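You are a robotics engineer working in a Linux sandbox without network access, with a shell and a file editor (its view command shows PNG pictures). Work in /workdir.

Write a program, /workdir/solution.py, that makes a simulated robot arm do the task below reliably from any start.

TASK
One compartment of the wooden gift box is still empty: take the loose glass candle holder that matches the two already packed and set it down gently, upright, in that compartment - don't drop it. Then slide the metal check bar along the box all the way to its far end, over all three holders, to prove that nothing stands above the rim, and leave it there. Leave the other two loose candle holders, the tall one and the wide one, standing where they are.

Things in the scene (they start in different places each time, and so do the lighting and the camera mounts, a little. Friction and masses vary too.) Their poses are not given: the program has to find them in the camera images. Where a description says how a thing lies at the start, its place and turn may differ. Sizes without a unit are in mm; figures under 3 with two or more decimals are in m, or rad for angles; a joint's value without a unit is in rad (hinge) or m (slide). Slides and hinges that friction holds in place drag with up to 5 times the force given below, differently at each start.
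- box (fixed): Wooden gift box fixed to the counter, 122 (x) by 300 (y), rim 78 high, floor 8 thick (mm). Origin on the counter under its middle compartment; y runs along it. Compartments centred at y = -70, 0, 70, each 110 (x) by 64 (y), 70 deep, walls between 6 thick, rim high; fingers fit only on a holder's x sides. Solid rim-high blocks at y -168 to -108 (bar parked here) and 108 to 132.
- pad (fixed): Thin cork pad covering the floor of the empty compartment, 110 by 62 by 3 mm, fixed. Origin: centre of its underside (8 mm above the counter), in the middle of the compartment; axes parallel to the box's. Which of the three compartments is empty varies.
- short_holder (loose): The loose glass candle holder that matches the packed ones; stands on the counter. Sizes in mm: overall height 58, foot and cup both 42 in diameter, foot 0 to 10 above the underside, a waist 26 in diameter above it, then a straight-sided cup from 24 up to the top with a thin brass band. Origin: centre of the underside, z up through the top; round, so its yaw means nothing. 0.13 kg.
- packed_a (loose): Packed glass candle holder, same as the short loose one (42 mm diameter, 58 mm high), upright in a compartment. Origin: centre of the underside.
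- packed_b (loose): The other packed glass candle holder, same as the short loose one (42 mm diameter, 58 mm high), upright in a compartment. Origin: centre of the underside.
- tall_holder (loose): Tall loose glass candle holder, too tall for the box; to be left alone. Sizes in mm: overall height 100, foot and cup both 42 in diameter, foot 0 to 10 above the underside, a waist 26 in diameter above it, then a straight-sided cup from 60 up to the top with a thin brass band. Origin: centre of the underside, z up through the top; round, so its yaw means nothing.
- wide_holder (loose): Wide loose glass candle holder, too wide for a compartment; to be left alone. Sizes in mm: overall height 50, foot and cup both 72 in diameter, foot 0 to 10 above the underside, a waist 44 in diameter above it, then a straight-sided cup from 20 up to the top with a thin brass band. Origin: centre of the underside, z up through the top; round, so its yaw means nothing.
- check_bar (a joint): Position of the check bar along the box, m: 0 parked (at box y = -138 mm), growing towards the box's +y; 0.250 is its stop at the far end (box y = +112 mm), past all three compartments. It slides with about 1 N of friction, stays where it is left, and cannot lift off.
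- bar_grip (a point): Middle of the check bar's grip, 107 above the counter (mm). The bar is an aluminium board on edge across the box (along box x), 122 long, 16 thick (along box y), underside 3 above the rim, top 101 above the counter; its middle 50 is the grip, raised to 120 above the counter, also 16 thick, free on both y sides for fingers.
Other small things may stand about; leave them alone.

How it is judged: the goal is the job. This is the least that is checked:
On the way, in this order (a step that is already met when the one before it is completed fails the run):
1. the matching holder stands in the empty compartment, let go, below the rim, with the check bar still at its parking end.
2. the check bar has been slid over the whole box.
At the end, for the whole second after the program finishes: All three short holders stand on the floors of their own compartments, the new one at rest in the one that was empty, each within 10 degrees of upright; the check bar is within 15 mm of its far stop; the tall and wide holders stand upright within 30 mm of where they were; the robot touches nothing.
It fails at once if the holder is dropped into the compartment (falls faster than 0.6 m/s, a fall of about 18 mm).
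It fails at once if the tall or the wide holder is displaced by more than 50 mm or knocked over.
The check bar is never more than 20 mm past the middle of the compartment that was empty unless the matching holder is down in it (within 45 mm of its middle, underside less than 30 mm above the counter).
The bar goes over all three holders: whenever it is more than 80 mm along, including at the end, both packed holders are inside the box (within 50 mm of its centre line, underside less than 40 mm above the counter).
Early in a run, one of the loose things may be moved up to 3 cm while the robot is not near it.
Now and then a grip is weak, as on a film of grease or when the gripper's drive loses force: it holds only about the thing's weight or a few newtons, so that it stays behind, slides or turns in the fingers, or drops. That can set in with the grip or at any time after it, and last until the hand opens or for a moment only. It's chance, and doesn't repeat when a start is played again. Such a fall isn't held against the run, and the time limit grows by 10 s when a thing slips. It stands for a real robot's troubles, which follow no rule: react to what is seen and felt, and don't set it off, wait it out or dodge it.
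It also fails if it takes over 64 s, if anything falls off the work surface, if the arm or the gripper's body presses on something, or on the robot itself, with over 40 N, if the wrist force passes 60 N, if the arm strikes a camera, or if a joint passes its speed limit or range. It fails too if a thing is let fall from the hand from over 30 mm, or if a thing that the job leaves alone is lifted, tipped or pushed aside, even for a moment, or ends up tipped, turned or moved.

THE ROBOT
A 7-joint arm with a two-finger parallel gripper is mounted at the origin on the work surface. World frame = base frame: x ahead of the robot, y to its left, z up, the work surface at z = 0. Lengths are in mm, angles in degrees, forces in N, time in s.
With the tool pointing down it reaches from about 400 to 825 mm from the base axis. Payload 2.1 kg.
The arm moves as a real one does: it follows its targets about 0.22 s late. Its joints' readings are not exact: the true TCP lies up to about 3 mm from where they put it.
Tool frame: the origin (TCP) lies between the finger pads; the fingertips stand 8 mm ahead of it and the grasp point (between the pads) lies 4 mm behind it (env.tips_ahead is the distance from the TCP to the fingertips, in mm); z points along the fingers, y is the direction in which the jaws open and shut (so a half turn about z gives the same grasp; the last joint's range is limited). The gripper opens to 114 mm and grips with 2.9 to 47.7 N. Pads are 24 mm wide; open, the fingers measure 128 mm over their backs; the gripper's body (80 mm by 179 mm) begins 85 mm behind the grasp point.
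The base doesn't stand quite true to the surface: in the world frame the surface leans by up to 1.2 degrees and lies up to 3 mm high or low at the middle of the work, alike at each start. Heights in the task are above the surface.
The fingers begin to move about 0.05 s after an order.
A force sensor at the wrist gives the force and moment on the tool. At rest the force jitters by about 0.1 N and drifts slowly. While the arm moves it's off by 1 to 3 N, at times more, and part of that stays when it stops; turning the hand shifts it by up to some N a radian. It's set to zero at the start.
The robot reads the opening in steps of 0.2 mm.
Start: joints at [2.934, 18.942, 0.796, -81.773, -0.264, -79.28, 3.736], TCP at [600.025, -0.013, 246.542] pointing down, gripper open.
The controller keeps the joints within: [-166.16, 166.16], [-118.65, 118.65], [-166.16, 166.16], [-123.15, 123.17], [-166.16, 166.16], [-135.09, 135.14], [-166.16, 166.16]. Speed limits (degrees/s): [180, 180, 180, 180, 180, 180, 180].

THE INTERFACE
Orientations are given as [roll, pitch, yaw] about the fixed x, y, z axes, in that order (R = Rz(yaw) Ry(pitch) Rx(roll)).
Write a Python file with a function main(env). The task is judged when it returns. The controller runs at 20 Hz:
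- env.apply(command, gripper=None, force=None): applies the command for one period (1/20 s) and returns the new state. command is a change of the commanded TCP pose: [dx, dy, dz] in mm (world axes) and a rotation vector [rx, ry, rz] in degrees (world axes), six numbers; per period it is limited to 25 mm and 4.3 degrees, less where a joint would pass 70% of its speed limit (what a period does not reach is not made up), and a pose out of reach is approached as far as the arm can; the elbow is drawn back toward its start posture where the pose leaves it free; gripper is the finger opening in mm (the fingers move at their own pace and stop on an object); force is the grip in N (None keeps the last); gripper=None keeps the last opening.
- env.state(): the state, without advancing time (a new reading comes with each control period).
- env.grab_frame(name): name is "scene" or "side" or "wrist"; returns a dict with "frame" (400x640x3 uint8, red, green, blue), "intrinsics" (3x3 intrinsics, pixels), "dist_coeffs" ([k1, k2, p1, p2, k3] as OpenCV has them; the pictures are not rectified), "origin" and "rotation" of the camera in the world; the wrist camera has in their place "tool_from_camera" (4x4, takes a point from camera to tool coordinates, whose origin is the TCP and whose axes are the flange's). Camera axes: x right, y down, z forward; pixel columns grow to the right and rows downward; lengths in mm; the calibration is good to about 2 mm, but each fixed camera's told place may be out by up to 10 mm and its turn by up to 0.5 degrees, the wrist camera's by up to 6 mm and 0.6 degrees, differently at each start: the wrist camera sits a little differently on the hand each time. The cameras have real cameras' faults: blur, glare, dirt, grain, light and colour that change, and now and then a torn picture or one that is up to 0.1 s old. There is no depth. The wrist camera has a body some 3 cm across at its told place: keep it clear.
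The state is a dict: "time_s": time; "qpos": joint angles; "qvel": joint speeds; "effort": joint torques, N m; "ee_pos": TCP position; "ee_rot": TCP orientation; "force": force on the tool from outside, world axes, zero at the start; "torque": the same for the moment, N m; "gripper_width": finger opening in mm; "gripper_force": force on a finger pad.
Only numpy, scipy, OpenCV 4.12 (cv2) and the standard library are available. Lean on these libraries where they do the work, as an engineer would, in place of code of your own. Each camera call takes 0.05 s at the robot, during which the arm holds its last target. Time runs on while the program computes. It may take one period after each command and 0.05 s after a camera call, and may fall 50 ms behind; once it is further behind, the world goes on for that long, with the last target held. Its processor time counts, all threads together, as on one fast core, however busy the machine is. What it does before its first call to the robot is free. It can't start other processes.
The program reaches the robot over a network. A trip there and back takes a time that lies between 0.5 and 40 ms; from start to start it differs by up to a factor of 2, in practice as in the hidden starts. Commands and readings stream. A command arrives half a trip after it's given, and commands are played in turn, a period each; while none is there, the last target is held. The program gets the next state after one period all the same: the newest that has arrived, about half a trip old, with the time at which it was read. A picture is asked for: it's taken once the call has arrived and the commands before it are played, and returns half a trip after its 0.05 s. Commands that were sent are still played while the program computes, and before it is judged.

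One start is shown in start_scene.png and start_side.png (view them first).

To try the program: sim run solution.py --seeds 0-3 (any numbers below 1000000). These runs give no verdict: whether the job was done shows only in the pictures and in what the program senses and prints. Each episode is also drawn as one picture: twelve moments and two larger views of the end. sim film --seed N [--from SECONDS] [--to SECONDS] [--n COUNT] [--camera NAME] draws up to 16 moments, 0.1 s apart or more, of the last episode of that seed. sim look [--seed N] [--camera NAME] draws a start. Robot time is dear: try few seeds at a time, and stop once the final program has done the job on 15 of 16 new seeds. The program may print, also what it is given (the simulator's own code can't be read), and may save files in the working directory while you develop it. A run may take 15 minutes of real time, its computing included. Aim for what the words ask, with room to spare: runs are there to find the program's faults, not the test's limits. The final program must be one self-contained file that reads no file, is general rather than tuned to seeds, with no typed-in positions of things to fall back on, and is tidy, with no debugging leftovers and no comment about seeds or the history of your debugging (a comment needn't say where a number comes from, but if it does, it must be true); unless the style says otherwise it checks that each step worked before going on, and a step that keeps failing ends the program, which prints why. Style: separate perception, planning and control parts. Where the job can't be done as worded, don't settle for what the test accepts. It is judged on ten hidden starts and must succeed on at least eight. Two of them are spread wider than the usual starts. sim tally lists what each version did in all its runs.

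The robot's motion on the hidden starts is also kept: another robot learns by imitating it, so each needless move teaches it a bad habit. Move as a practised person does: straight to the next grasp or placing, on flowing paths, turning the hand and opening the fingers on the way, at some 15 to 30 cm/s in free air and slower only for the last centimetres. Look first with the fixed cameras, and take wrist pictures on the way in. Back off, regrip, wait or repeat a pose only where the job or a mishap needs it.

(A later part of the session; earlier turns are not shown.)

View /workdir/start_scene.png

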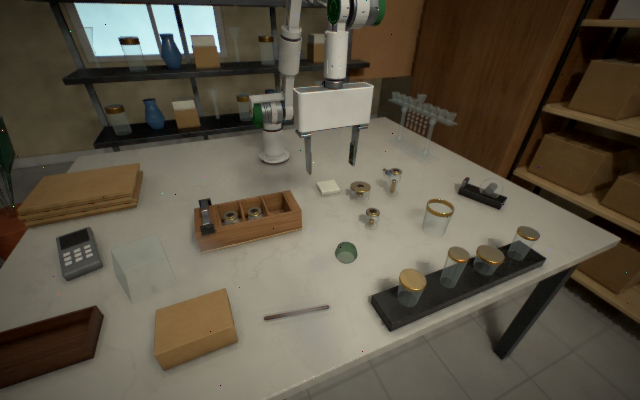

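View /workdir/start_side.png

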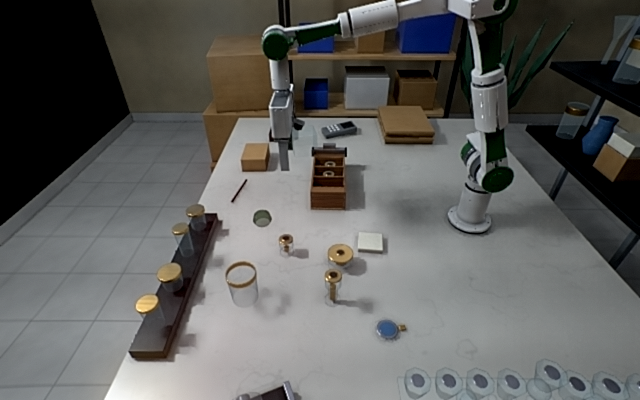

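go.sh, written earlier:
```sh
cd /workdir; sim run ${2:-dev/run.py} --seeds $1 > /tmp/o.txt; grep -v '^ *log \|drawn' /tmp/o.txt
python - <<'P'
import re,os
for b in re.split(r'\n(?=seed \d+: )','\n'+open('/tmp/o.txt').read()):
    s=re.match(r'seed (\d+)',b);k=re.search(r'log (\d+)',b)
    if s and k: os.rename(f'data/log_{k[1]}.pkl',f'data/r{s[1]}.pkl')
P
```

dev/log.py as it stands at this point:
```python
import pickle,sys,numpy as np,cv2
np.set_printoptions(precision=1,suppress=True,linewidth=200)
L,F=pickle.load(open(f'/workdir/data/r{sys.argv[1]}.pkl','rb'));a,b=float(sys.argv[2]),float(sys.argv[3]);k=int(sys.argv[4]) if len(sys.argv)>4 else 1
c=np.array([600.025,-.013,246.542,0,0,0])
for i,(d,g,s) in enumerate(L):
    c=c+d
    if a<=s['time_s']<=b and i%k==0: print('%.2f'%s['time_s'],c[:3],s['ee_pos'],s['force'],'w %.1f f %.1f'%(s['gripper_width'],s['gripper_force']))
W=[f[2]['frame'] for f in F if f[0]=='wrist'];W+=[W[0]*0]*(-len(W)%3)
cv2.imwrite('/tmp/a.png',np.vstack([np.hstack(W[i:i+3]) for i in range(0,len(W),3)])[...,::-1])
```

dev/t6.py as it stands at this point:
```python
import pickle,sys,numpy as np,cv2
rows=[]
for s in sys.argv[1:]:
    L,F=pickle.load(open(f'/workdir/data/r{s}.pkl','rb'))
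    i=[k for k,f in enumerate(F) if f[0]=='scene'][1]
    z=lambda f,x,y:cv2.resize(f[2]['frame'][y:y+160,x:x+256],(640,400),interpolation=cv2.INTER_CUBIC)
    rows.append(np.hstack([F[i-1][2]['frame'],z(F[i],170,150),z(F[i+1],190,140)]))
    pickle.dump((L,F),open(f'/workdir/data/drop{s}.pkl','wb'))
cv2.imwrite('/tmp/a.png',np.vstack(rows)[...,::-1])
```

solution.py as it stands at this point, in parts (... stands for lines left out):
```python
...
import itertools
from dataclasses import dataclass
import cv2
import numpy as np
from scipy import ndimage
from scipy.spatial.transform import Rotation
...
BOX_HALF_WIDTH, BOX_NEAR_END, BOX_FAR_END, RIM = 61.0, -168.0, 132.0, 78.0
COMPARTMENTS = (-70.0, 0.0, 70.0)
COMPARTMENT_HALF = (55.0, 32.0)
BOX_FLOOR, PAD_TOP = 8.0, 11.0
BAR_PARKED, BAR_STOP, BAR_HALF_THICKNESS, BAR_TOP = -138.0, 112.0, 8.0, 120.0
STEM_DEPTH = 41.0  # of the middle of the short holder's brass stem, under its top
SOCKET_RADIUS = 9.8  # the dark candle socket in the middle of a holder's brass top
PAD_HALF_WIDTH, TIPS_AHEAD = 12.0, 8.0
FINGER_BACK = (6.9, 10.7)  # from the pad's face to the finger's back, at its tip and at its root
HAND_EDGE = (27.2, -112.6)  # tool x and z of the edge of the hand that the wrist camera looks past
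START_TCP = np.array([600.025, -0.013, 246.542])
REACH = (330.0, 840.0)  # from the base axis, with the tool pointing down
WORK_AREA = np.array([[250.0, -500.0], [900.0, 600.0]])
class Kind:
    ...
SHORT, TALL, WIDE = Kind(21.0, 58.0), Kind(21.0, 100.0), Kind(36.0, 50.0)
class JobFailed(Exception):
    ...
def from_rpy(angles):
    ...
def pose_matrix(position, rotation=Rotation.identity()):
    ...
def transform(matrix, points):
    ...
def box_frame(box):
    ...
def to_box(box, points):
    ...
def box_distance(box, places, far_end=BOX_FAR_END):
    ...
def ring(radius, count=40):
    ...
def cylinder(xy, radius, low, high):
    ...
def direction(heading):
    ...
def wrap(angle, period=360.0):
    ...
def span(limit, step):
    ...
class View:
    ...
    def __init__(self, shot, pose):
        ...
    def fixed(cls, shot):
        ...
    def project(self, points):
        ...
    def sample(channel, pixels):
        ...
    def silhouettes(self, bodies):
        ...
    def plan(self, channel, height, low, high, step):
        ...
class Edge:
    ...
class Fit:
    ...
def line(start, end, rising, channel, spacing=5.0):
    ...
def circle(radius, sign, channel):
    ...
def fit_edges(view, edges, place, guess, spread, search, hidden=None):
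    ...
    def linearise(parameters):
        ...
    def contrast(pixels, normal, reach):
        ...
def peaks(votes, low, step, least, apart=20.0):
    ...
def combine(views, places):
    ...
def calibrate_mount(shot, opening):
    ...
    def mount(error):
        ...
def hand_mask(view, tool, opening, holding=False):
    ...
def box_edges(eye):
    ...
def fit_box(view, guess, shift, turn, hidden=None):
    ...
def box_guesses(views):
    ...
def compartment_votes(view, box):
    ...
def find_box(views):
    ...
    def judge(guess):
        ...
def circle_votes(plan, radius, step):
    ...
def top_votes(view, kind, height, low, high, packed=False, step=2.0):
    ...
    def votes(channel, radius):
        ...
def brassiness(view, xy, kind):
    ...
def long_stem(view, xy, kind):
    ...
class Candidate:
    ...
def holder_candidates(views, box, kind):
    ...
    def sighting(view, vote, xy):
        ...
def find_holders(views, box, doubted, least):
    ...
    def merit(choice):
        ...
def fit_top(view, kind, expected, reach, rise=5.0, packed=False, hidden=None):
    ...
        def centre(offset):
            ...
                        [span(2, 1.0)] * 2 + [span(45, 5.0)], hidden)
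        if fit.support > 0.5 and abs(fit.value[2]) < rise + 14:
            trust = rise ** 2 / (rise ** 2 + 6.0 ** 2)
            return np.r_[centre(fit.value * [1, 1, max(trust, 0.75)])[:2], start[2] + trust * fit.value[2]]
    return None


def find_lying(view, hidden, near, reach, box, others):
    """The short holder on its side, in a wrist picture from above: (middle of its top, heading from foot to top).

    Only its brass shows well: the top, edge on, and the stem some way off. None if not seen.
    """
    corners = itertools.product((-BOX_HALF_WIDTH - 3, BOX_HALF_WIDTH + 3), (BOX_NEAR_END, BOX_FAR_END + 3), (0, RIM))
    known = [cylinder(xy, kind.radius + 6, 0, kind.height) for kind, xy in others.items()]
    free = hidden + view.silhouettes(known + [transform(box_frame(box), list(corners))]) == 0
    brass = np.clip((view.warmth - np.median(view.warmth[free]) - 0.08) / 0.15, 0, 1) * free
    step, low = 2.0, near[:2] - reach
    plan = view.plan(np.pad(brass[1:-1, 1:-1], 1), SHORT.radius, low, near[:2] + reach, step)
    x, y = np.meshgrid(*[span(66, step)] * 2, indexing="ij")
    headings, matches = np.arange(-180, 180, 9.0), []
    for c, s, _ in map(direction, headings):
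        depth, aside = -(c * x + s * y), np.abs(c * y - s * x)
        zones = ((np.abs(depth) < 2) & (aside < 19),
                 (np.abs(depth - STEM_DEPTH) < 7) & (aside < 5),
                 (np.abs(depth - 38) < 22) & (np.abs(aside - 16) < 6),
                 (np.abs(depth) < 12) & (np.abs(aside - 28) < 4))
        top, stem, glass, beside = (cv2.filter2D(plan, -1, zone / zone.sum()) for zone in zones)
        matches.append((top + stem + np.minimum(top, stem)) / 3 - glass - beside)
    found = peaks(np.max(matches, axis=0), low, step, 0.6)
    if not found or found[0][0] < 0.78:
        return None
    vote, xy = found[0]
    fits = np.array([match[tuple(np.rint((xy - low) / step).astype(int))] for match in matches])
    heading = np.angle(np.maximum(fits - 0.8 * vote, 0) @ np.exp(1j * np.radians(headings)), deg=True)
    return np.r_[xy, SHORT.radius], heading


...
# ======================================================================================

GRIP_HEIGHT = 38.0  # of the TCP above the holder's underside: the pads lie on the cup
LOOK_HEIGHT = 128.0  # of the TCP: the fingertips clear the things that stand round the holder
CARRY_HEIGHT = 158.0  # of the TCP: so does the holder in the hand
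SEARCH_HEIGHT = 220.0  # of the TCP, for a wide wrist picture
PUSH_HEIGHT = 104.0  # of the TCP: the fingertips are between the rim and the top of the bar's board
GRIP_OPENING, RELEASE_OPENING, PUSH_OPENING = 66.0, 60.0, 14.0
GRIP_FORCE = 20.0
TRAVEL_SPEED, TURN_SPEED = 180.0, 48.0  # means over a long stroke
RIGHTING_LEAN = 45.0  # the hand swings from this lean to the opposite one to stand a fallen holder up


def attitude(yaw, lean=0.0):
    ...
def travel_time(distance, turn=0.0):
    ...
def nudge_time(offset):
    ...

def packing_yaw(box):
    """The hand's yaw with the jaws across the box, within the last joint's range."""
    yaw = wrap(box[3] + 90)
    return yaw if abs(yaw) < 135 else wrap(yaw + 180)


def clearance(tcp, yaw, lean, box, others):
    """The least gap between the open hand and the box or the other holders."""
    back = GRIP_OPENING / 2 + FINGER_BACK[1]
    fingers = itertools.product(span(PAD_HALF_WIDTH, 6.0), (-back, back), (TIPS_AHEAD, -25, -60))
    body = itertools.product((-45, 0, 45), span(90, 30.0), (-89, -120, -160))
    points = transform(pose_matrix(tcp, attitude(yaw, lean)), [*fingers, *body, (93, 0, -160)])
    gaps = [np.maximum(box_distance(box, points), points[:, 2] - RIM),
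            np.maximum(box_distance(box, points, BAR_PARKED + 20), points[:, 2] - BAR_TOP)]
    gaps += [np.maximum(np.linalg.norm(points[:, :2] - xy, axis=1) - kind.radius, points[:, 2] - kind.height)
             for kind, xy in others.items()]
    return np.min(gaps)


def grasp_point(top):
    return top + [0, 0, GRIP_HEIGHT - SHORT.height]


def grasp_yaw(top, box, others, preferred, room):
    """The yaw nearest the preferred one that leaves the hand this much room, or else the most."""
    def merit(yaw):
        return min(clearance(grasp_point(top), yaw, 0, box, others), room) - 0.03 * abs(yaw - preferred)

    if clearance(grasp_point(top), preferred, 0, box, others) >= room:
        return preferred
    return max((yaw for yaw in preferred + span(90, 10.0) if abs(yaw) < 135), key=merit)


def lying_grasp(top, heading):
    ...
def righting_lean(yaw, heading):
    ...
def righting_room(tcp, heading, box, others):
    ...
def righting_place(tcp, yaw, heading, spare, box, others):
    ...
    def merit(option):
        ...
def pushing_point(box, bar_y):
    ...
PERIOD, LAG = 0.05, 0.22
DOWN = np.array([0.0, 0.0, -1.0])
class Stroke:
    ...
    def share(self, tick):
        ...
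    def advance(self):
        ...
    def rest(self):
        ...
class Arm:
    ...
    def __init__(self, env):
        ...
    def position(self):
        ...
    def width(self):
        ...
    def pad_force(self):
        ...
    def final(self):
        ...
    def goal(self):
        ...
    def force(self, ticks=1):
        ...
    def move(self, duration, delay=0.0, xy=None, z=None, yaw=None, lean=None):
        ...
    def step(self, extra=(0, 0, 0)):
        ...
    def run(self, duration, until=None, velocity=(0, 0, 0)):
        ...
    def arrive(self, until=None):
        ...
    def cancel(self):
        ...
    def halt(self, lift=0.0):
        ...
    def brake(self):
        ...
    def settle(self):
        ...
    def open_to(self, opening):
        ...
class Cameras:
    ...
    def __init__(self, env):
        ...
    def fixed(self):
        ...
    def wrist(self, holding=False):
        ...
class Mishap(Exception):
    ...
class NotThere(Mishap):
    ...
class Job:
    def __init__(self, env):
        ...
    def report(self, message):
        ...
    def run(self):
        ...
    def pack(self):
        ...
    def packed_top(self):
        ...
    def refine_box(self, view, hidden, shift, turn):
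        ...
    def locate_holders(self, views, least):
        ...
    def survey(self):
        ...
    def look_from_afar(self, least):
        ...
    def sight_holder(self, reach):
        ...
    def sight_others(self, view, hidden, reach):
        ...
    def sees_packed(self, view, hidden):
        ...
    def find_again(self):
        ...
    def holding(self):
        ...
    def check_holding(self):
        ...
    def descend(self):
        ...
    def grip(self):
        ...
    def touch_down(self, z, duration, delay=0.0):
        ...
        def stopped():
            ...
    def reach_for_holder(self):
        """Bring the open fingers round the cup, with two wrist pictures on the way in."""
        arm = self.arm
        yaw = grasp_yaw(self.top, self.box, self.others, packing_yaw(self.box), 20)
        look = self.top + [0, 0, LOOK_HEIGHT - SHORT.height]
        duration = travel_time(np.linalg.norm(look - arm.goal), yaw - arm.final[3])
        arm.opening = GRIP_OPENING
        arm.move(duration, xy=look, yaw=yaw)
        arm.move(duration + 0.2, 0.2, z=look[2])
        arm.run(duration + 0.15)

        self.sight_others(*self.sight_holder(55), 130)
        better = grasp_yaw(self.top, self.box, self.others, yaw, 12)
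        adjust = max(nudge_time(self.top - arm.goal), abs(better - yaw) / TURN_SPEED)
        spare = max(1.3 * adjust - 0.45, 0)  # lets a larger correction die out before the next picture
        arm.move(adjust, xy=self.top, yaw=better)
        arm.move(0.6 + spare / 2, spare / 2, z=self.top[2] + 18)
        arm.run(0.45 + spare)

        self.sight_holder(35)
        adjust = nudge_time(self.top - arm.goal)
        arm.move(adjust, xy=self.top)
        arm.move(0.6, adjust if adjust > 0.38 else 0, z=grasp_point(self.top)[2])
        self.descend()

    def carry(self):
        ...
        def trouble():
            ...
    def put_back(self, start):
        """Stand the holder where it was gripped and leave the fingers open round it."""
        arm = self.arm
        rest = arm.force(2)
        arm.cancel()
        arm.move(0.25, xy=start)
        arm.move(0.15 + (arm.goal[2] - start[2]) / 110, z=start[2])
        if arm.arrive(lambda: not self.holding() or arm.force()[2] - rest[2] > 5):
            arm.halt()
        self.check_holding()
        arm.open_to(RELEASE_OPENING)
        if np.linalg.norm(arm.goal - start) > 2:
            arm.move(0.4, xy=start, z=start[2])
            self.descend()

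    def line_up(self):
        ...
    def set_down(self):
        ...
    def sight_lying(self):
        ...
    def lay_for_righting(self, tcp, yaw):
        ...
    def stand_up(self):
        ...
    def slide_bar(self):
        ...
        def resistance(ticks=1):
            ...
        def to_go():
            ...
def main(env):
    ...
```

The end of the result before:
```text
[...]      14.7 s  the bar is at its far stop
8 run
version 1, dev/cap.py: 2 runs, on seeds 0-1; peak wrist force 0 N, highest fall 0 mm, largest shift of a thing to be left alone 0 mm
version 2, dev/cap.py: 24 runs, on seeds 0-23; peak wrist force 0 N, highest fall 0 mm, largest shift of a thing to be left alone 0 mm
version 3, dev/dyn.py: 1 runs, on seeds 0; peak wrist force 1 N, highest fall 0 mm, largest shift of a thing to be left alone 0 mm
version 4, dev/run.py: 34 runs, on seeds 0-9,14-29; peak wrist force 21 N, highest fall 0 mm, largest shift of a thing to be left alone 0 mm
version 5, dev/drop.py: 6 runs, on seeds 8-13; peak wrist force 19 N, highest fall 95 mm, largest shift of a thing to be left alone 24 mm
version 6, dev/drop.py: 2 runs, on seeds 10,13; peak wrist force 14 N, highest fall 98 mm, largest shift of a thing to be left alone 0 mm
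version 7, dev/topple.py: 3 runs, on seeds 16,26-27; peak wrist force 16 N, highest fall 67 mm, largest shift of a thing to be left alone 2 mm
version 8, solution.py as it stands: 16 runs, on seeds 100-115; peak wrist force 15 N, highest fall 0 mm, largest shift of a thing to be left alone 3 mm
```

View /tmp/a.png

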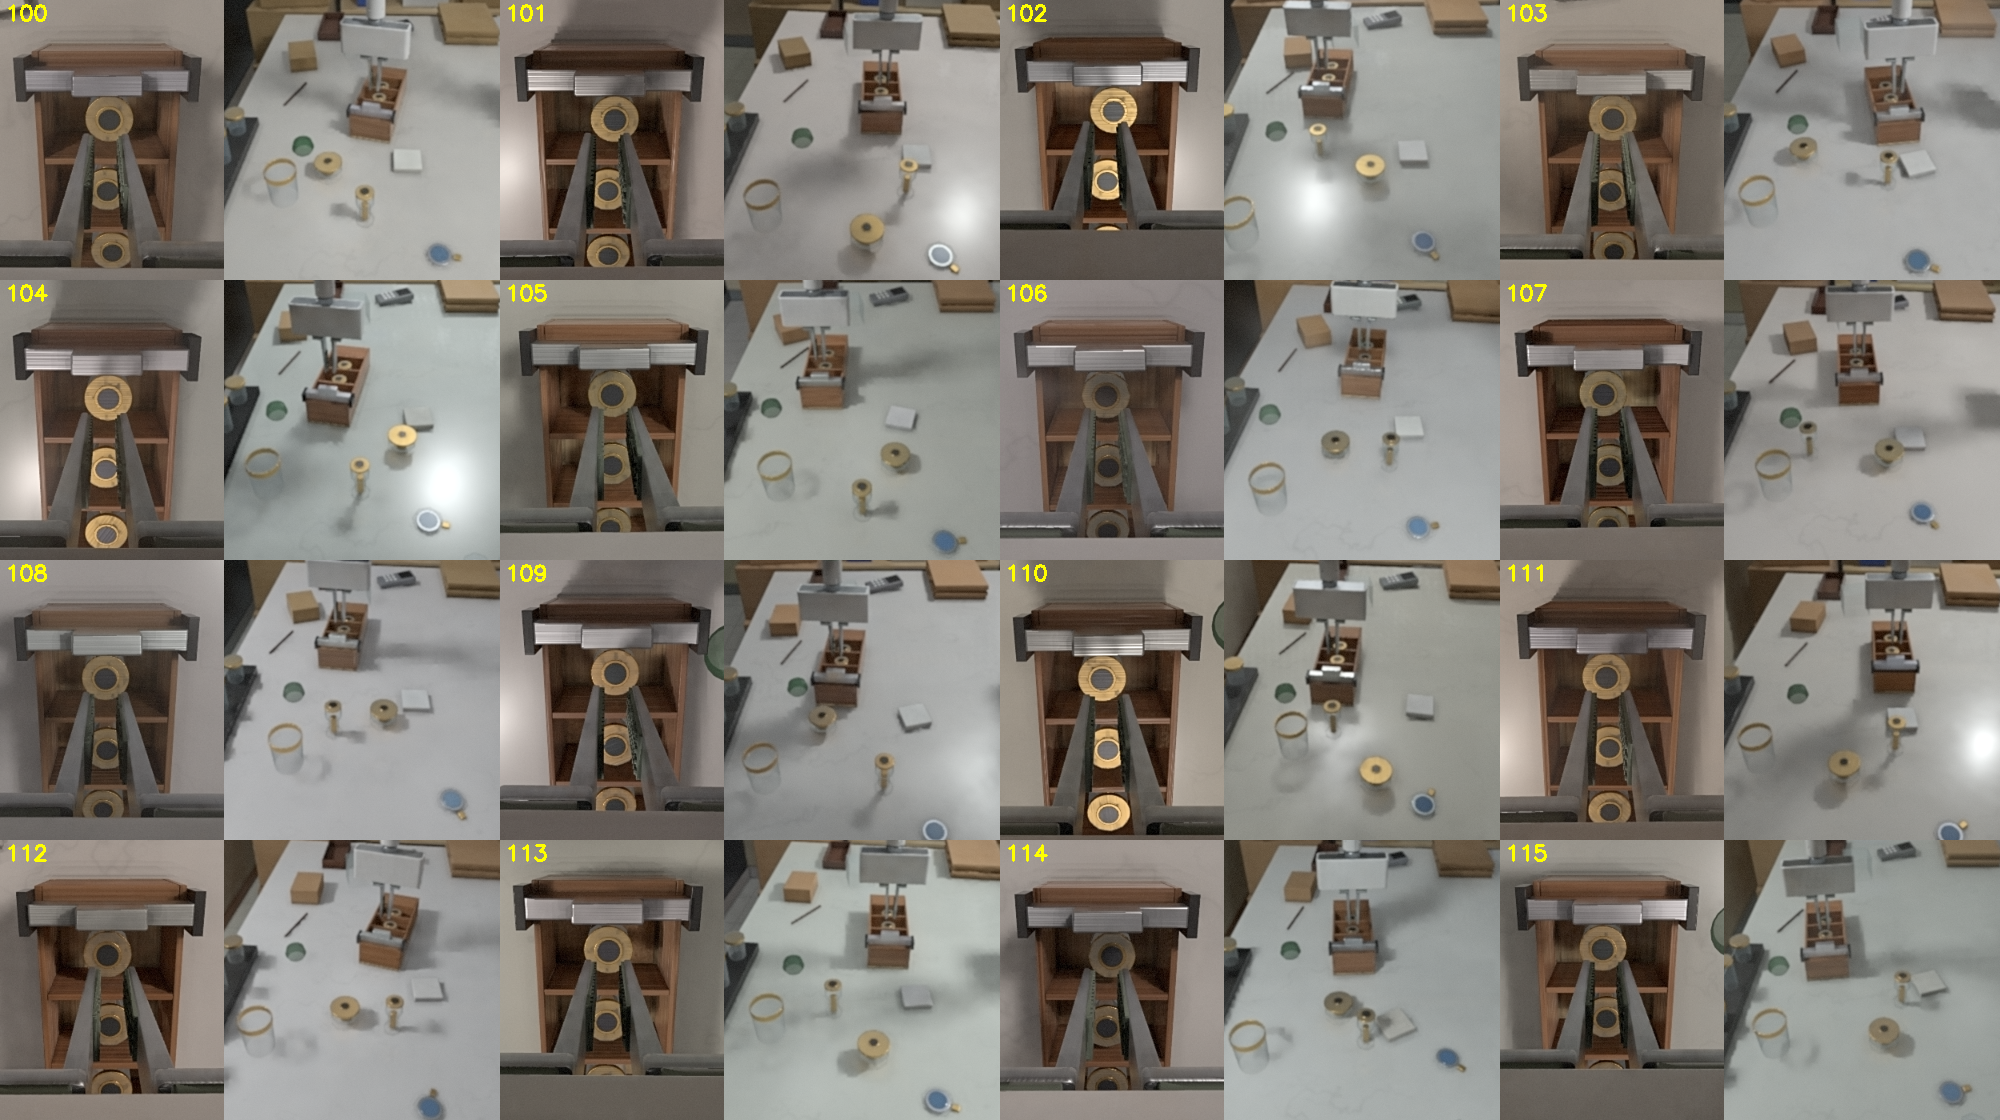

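```bash
cd /workdir; for s in $(seq 100 115); do sim film --seed $s --from 0 --to 15 --n 2 --camera side; done > /tmp/f.txt; python - <<'E'
import cv2,numpy as np
P=[l.split()[-1] for l in open('/tmp/f.txt')];ims=[]
for s,p in zip(range(100,116),P):
    im=cv2.imread(p)
    if s==100: print(im.shape)
    w=im.shape[1]//2 if im.shape[1]/im.shape[0]<3.5 else im.shape[1]//4
    a,b=im[:,:w].astype(float),im[:,w:2*w].astype(float)
    d=np.clip(128+3*(cv2.GaussianBlur(b-a,(0,0),.7)),0,255).astype('u1');h=d.shape[0]
    d=cv2.resize(d[int(h*.3):int(h*.92),int(w*.2):int(w*.75)],(480,420));cv2.putText(d,str(s),(5,20),0,.7,(0,255,255),2);ims.append(d)
cv2.imwrite('/tmp/a.png',np.vstack([np.hstack(ims[i:i+4]) for i in range(0,16,4)]))
E
```

View /tmp/a.png

```text
(450, 1200, 3)
```

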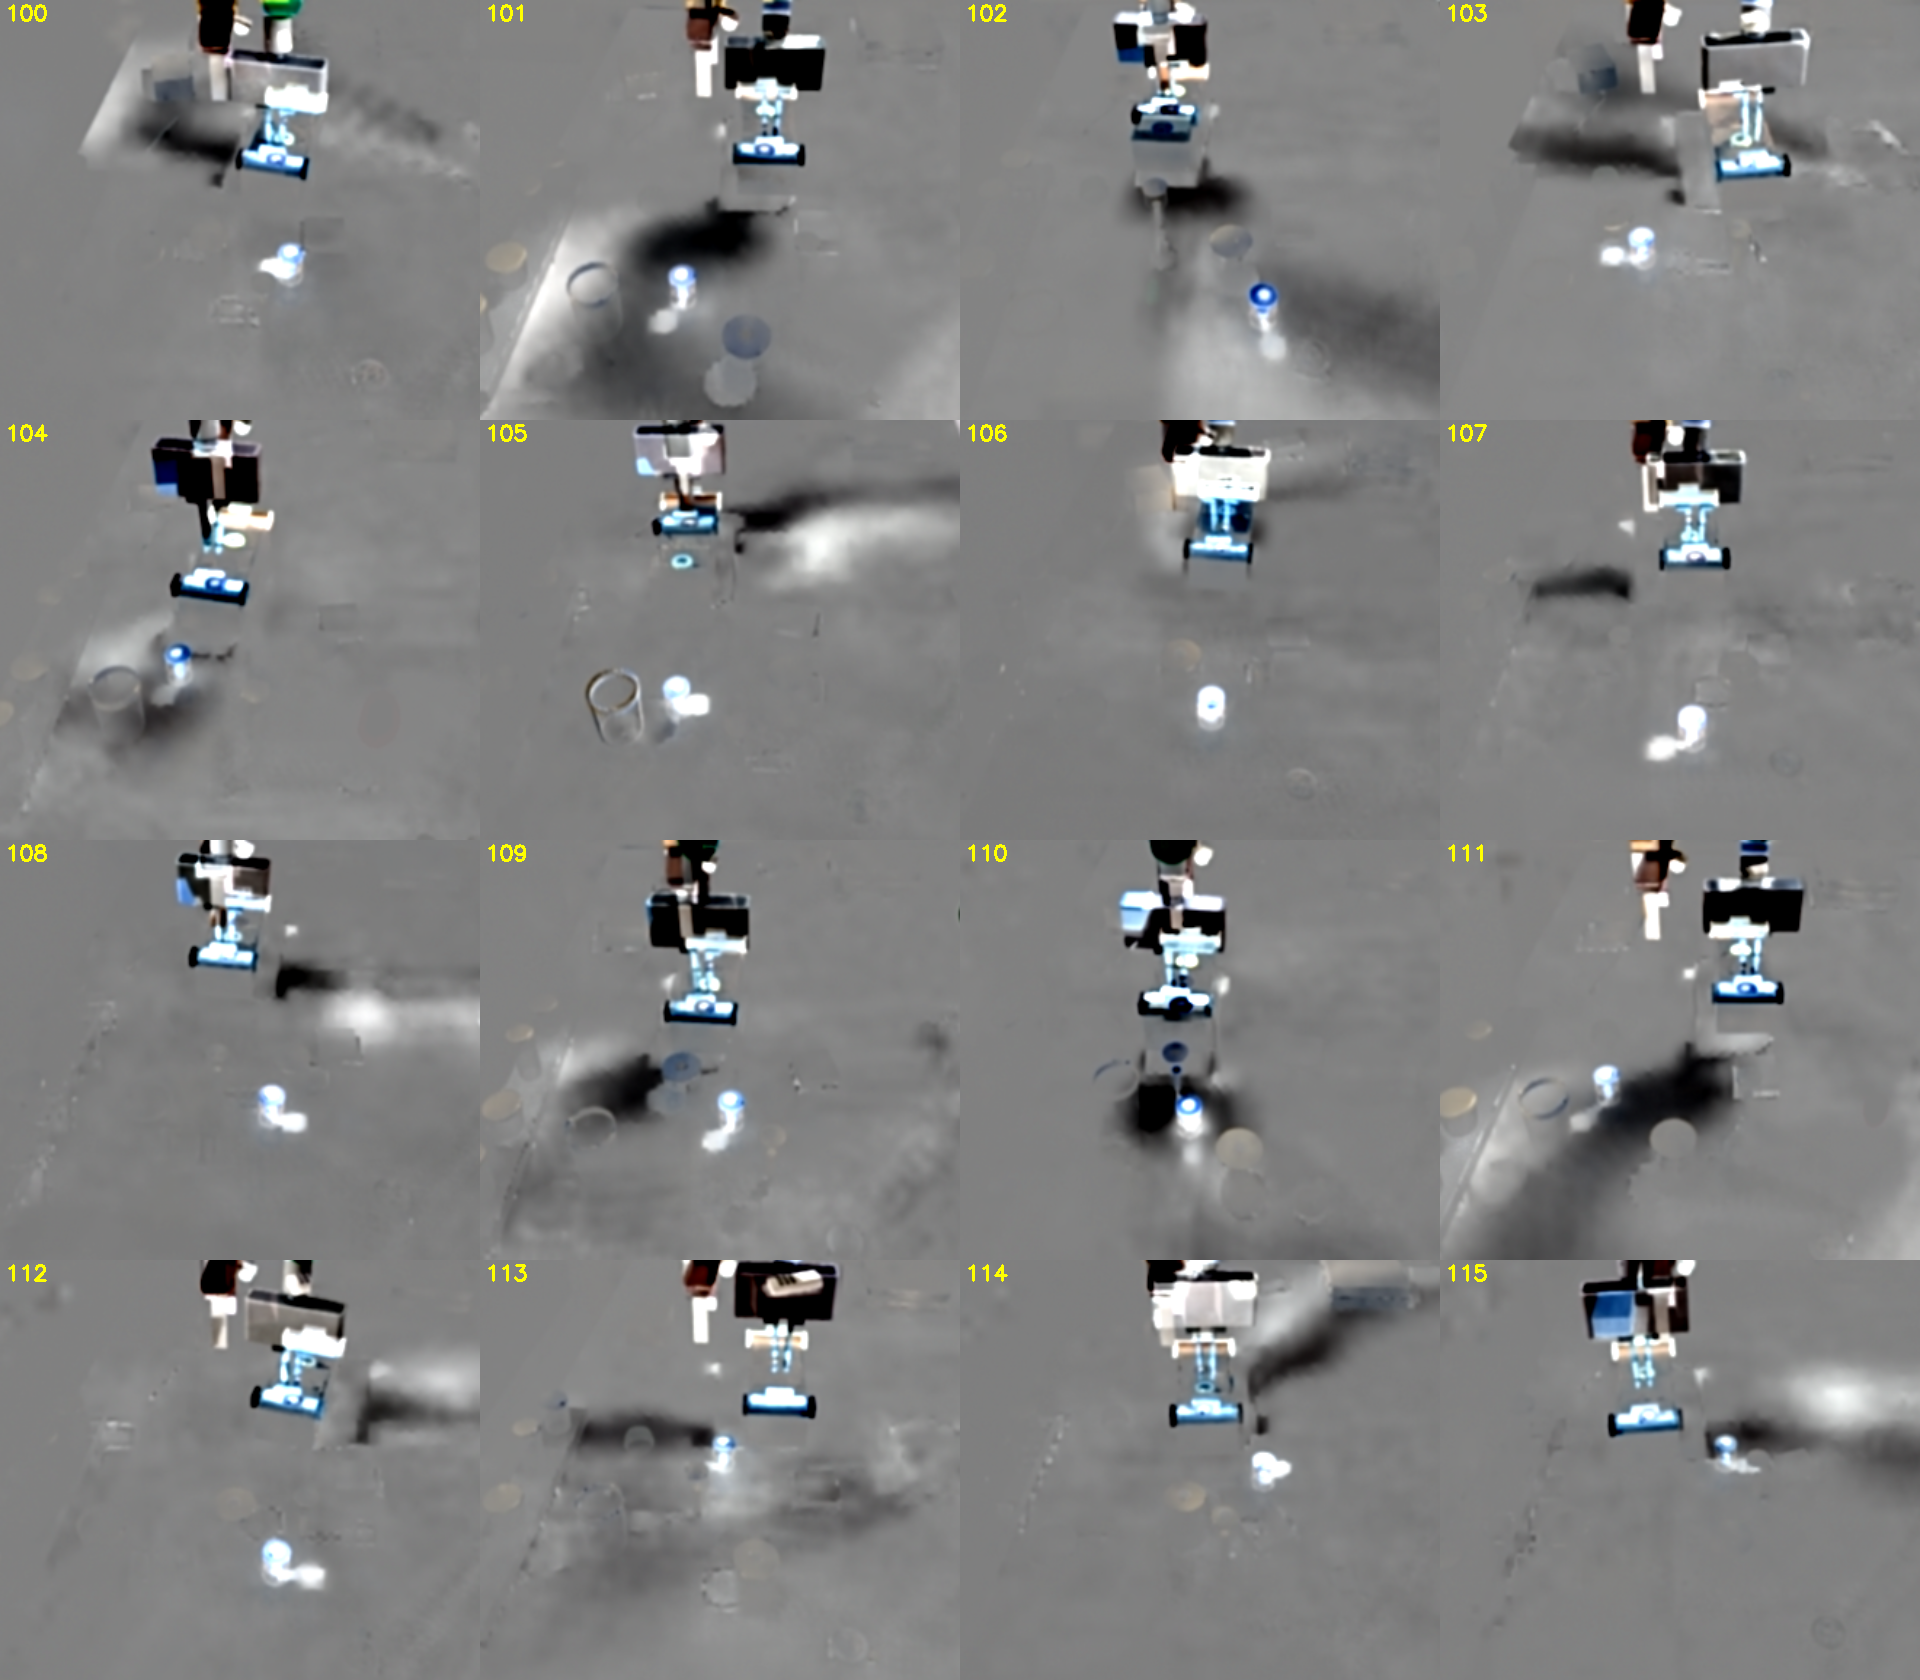

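```bash
cd /workdir; cp $(sim film --seed 105 --from 2.6 --to 7.2 --n 12 --camera wrist | awk '{print $NF}') /tmp/a.png; cp $(sim film --seed 105 --from 3.2 --to 6.2 --n 4 --camera side | awk '{print $NF}') /tmp/b.png
```

View /tmp/a.png

View /tmp/b.png

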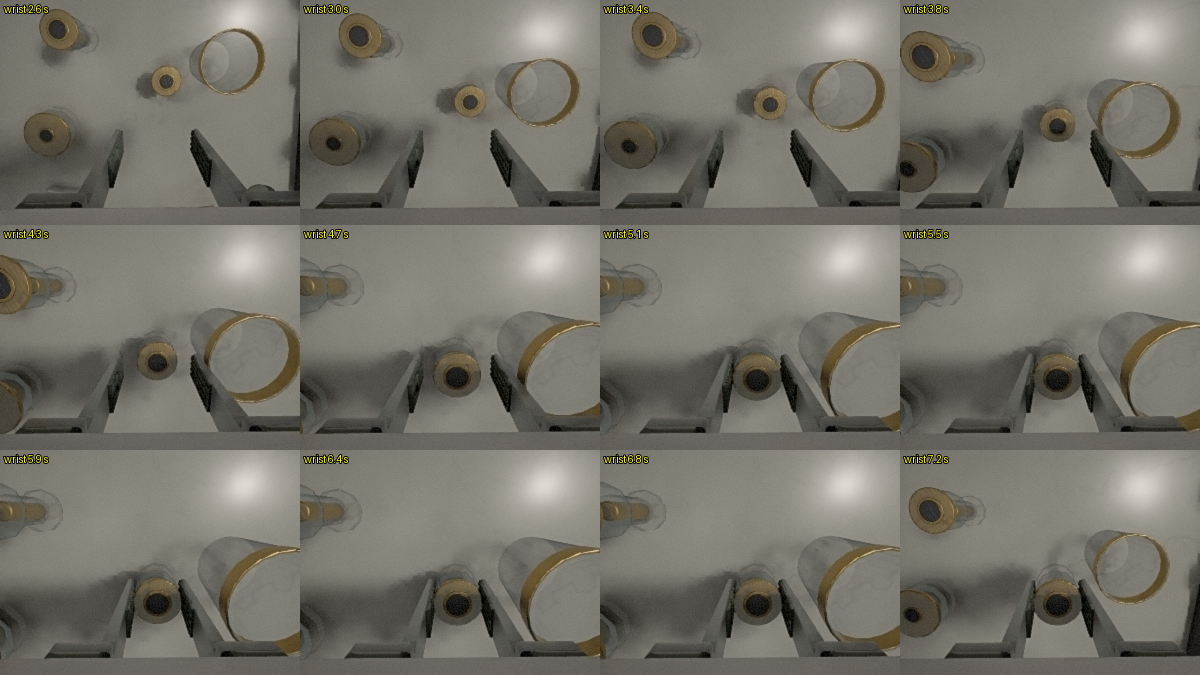

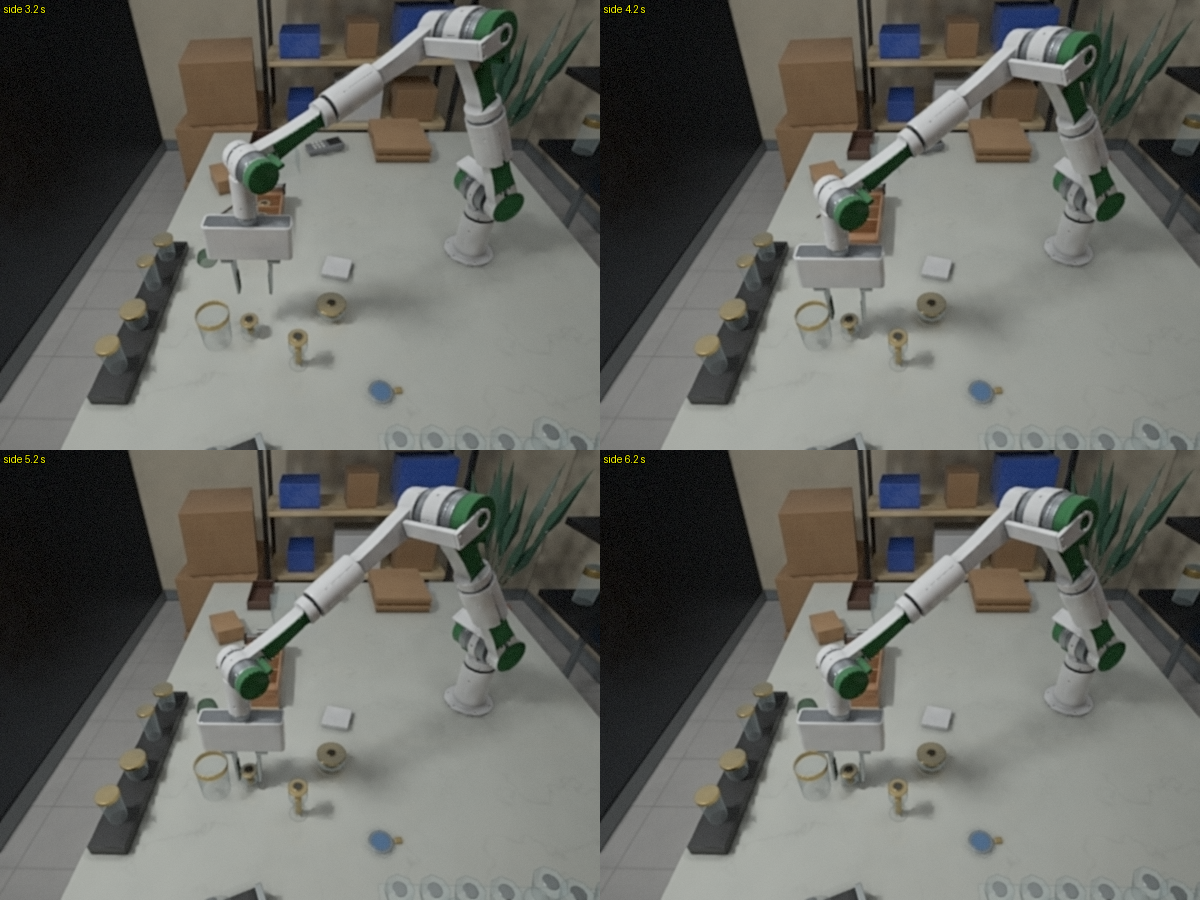

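```bash
cd /workdir; cp solution.py dev/v8.py; python - <<'E'
s=open('solution.py').read()
def rep(a,b):
    global s
    assert s.count(a)==1,a
    s=s.replace(a,b)
rep('''def find_lying(''','''def known_things(box, others):
    """The box and the other holders as convex bodies, with a margin."""
    corners = itertools.product((-BOX_HALF_WIDTH - 3, BOX_HALF_WIDTH + 3), (BOX_NEAR_END, BOX_FAR_END + 3), (0, RIM))
    holders = [cylinder(xy, kind.radius + 6, 0, kind.height) for kind, xy in others.items()]
    return holders + [transform(box_frame(box), list(corners))]


class Clutter:
    """Whatever differs in colour from the counter in a wrist picture, the hand and the known things apart."""

    def __init__(self, view, hidden, top, box, others):
        known = known_things(box, others) + [cylinder(top[:2], SHORT.radius + 5, top[2] - SHORT.height, top[2] + 2)]
        free = hidden + view.silhouettes(known) == 0
        tints = (view.warmth, 2 * view.green - view.red - view.blue)
        coloured = np.hypot(*(tint - np.median(tint[free][::20]) for tint in tints)) > 0.28
        things = cv2.morphologyEx(np.uint8(coloured & free), cv2.MORPH_OPEN, np.ones((3, 3), np.uint8))
        self.view, self.pixel_gap = view, cv2.distanceTransform(1 - things, cv2.DIST_L2, 3)

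    def gap(self, points):
        """The least gap that points can have to the clutter, whose height one picture does not tell."""
        pixels = np.nan_to_num(self.view.sample(self.pixel_gap, self.view.project(points)[None])[0], nan=1000)
        return np.min(pixels * np.linalg.norm(points - self.view.pose[:3, 3], axis=1)) / self.view.intrinsics[0, 0]


def find_lying(''')
rep('''    corners = itertools.product((-BOX_HALF_WIDTH - 3, BOX_HALF_WIDTH + 3), (BOX_NEAR_END, BOX_FAR_END + 3), (0, RIM))
    known = [cylinder(xy, kind.radius + 6, 0, kind.height) for kind, xy in others.items()]
    free = hidden + view.silhouettes(known + [transform(box_frame(box), list(corners))]) == 0
''','''    free = hidden + view.silhouettes(known_things(box, others)) == 0
''')
rep('''def clearance(tcp, yaw, lean, box, others):
    """The least gap between the open hand and the box or the other holders."""
    back = GRIP_OPENING / 2 + FINGER_BACK[1]
    fingers = itertools.product(span(PAD_HALF_WIDTH, 6.0), (-back, back), (TIPS_AHEAD, -25, -60))
    body = itertools.product((-45, 0, 45), span(90, 30.0), (-89, -120, -160))
    points = transform(pose_matrix(tcp, attitude(yaw, lean)), [*fingers, *body, (93, 0, -160)])
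''','''def clearance(tcp, yaw, lean, box, others, clutter=None):
    """The least gap between the open hand and the box, the other holders or the clutter."""
    back = OPENING / 2 + FINGER_BACK[1]
    fingers = list(itertools.product(span(PAD_HALF_WIDTH, 6.0), (-back, back), np.linspace(TIPS_AHEAD, -62, 6)))
    body = itertools.product((-45, 0, 45), span(90, 30.0), (-89, -120, -160))
    wrist_camera = (93, 0, -160)
    points = transform(pose_matrix(tcp, attitude(yaw, lean)), [*fingers, *body, wrist_camera])
''')
rep('''    return np.min(gaps)
''','''    return min(np.min(gaps), np.inf if clutter is None else clutter.gap(points[:len(fingers)]))
''')
rep('''def grasp_yaw(top, box, others, preferred, room):''','''def grasp_yaw(top, preferred, room, box, others, clutter=None):''')
rep('''    def merit(yaw):
        return min(clearance(grasp_point(top), yaw, 0, box, others), room) - 0.03 * abs(yaw - preferred)

    if clearance(grasp_point(top), preferred, 0, box, others) >= room:
''','''    def merit(yaw):
        return min(clearance(grasp_point(top), yaw, 0, box, others, clutter), room) - 0.05 * abs(yaw - preferred)

    if merit(preferred) >= room:
''')
rep('GRIP_OPENING, RELEASE_OPENING, PUSH_OPENING = 66.0, 60.0, 14.0','OPENING, PUSH_OPENING = 61.0, 14.0')
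s=s.replace('GRIP_OPENING','OPENING').replace('RELEASE_OPENING','OPENING')
rep('grasp_yaw(self.top, self.box, self.others, packing_yaw(self.box), 20)','grasp_yaw(self.top, packing_yaw(self.box), 20, self.box, self.others)')
rep('''        self.sight_others(*self.sight_holder(55), 130)
        better = grasp_yaw(self.top, self.box, self.others, yaw, 12)
''','''        view, hidden = self.sight_holder(55)
        self.sight_others(view, hidden, 130)
        clutter = Clutter(view, hidden, self.top, self.box, self.others)
        better = grasp_yaw(self.top, yaw, 10, self.box, self.others, clutter)
''')
open('solution.py','w').write(s)
E
cat > dev/t11.py <<'E'
import sys;sys.path.insert(0,'/workdir')
from solution import *
import pickle,time
ims=[]
for s in map(int,sys.argv[1:]):
    L,F=pickle.load(open(f'/workdir/data/r{s}.pkl','rb'));m=calibrate_mount(F[2][2],113.6)
    V=[View.fixed(f[2]) for f in F[:2]];box,e=find_box(V);H=find_holders(V,box,[],.25);H.pop(SHORT)
    n,b,f,a=F[3];t=time.process_time();tool=pose_matrix(b['ee_pos'],from_rpy(b['ee_rot']));v=View(f,tool@m);h=hand_mask(v,tool,b['gripper_width']);p=b['ee_pos']
    top=fit_top(v,SHORT,np.r_[p[:2],58],55,3,hidden=h)
    if top is None: continue
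    c=Clutter(v,h,top,box,H);y=b['ee_rot'][2];by=grasp_yaw(top,y,10,box,H,c)
    print(s,'%.0f %.0f turn %.0f -> %.0f  %.0fms'%(clearance(grasp_point(top),y,0,box,H),clearance(grasp_point(top),y,0,box,H,c),by-y,clearance(grasp_point(top),by,0,box,H,c),(time.process_time()-t)*1e3))
    im=f['frame'].copy();im[c.pixel_gap==0]=(255,0,255);ims.append(cv2.resize(im,(384,240)))
ims+=[ims[0]*0]*(-len(ims)%5)
cv2.imwrite('/tmp/a.png',np.vstack([np.hstack(ims[i:i+5]) for i in range(0,len(ims),5)])[...,::-1])
E
bash dev/go.sh 105; OMP_NUM_THREADS=1 python dev/t11.py 105 $(seq 0 29); sim tally | tail -3
```

View /tmp/a.png

```text
seed 105: ran (17.7 s, 0.68 s of it while the program computed)
  peaks (forces smoothed over 0.04 s; joint_speed as a share of its limit): {'wrist_N': 11.07, 'joint_speed': 0.38}
  printed:
      0.9 s  box at [632. -84.], turned 1, empty at y = 70; holder at [597. 295.]
     11.0 s  a holder's top is seen (+0, +1) mm from the middle of the compartment
     11.0 s  the holder stands in its compartment
     15.2 s  the push has ended +1 mm from where the stop was expected
     16.4 s  the bar is at its far stop
1 run
105 28 0 turn -40 -> 14  22ms
0 127 44 turn 0 -> 44  18ms
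1 94 69 turn 0 -> 69  18ms
2 110 77 turn 0 -> 77  19ms
3 57 57 turn 0 -> 57  19ms
4 72 72 turn 0 -> 72  21ms
5 49 45 turn 0 -> 45  21ms
6 26 26 turn 0 -> 26  20ms
7 76 76 turn 0 -> 76  18ms
8 77 21 turn 0 -> 21  18ms
9 27 27 turn 0 -> 27  19ms
10 77 68 turn 0 -> 68  20ms
11 50 50 turn 0 -> 50  21ms
12 77 74 turn 0 -> 74  17ms
13 78 69 turn 0 -> 69  19ms
14 27 27 turn 0 -> 27  19ms
15 36 34 turn 0 -> 34  19ms
16 98 98 turn 0 -> 98  19ms
17 91 40 turn 0 -> 40  19ms
18 27 25 turn 0 -> 25  20ms
19 25 25 turn 0 -> 25  18ms
20 42 42 turn 0 -> 42  18ms
21 64 64 turn 0 -> 64  18ms
22 26 26 turn 0 -> 26  18ms
23 29 29 turn 0 -> 29  20ms
24 3 3 turn -10 -> 10  22ms
25 98 75 turn 0 -> 75  22ms
26 112 55 turn 0 -> 55  19ms
27 26 26 turn 0 -> 26  19ms
29 28 28 turn 0 -> 28  19ms
version 7, dev/topple.py: 3 runs, on seeds 16,26-27; peak wrist force 16 N, highest fall 67 mm, largest shift of a thing to be left alone 2 mm
version 8, solution.py: 16 runs, on seeds 100-115; peak wrist force 15 N, highest fall 0 mm, largest shift of a thing to be left alone 3 mm
The program as it stands hasn't run.
```

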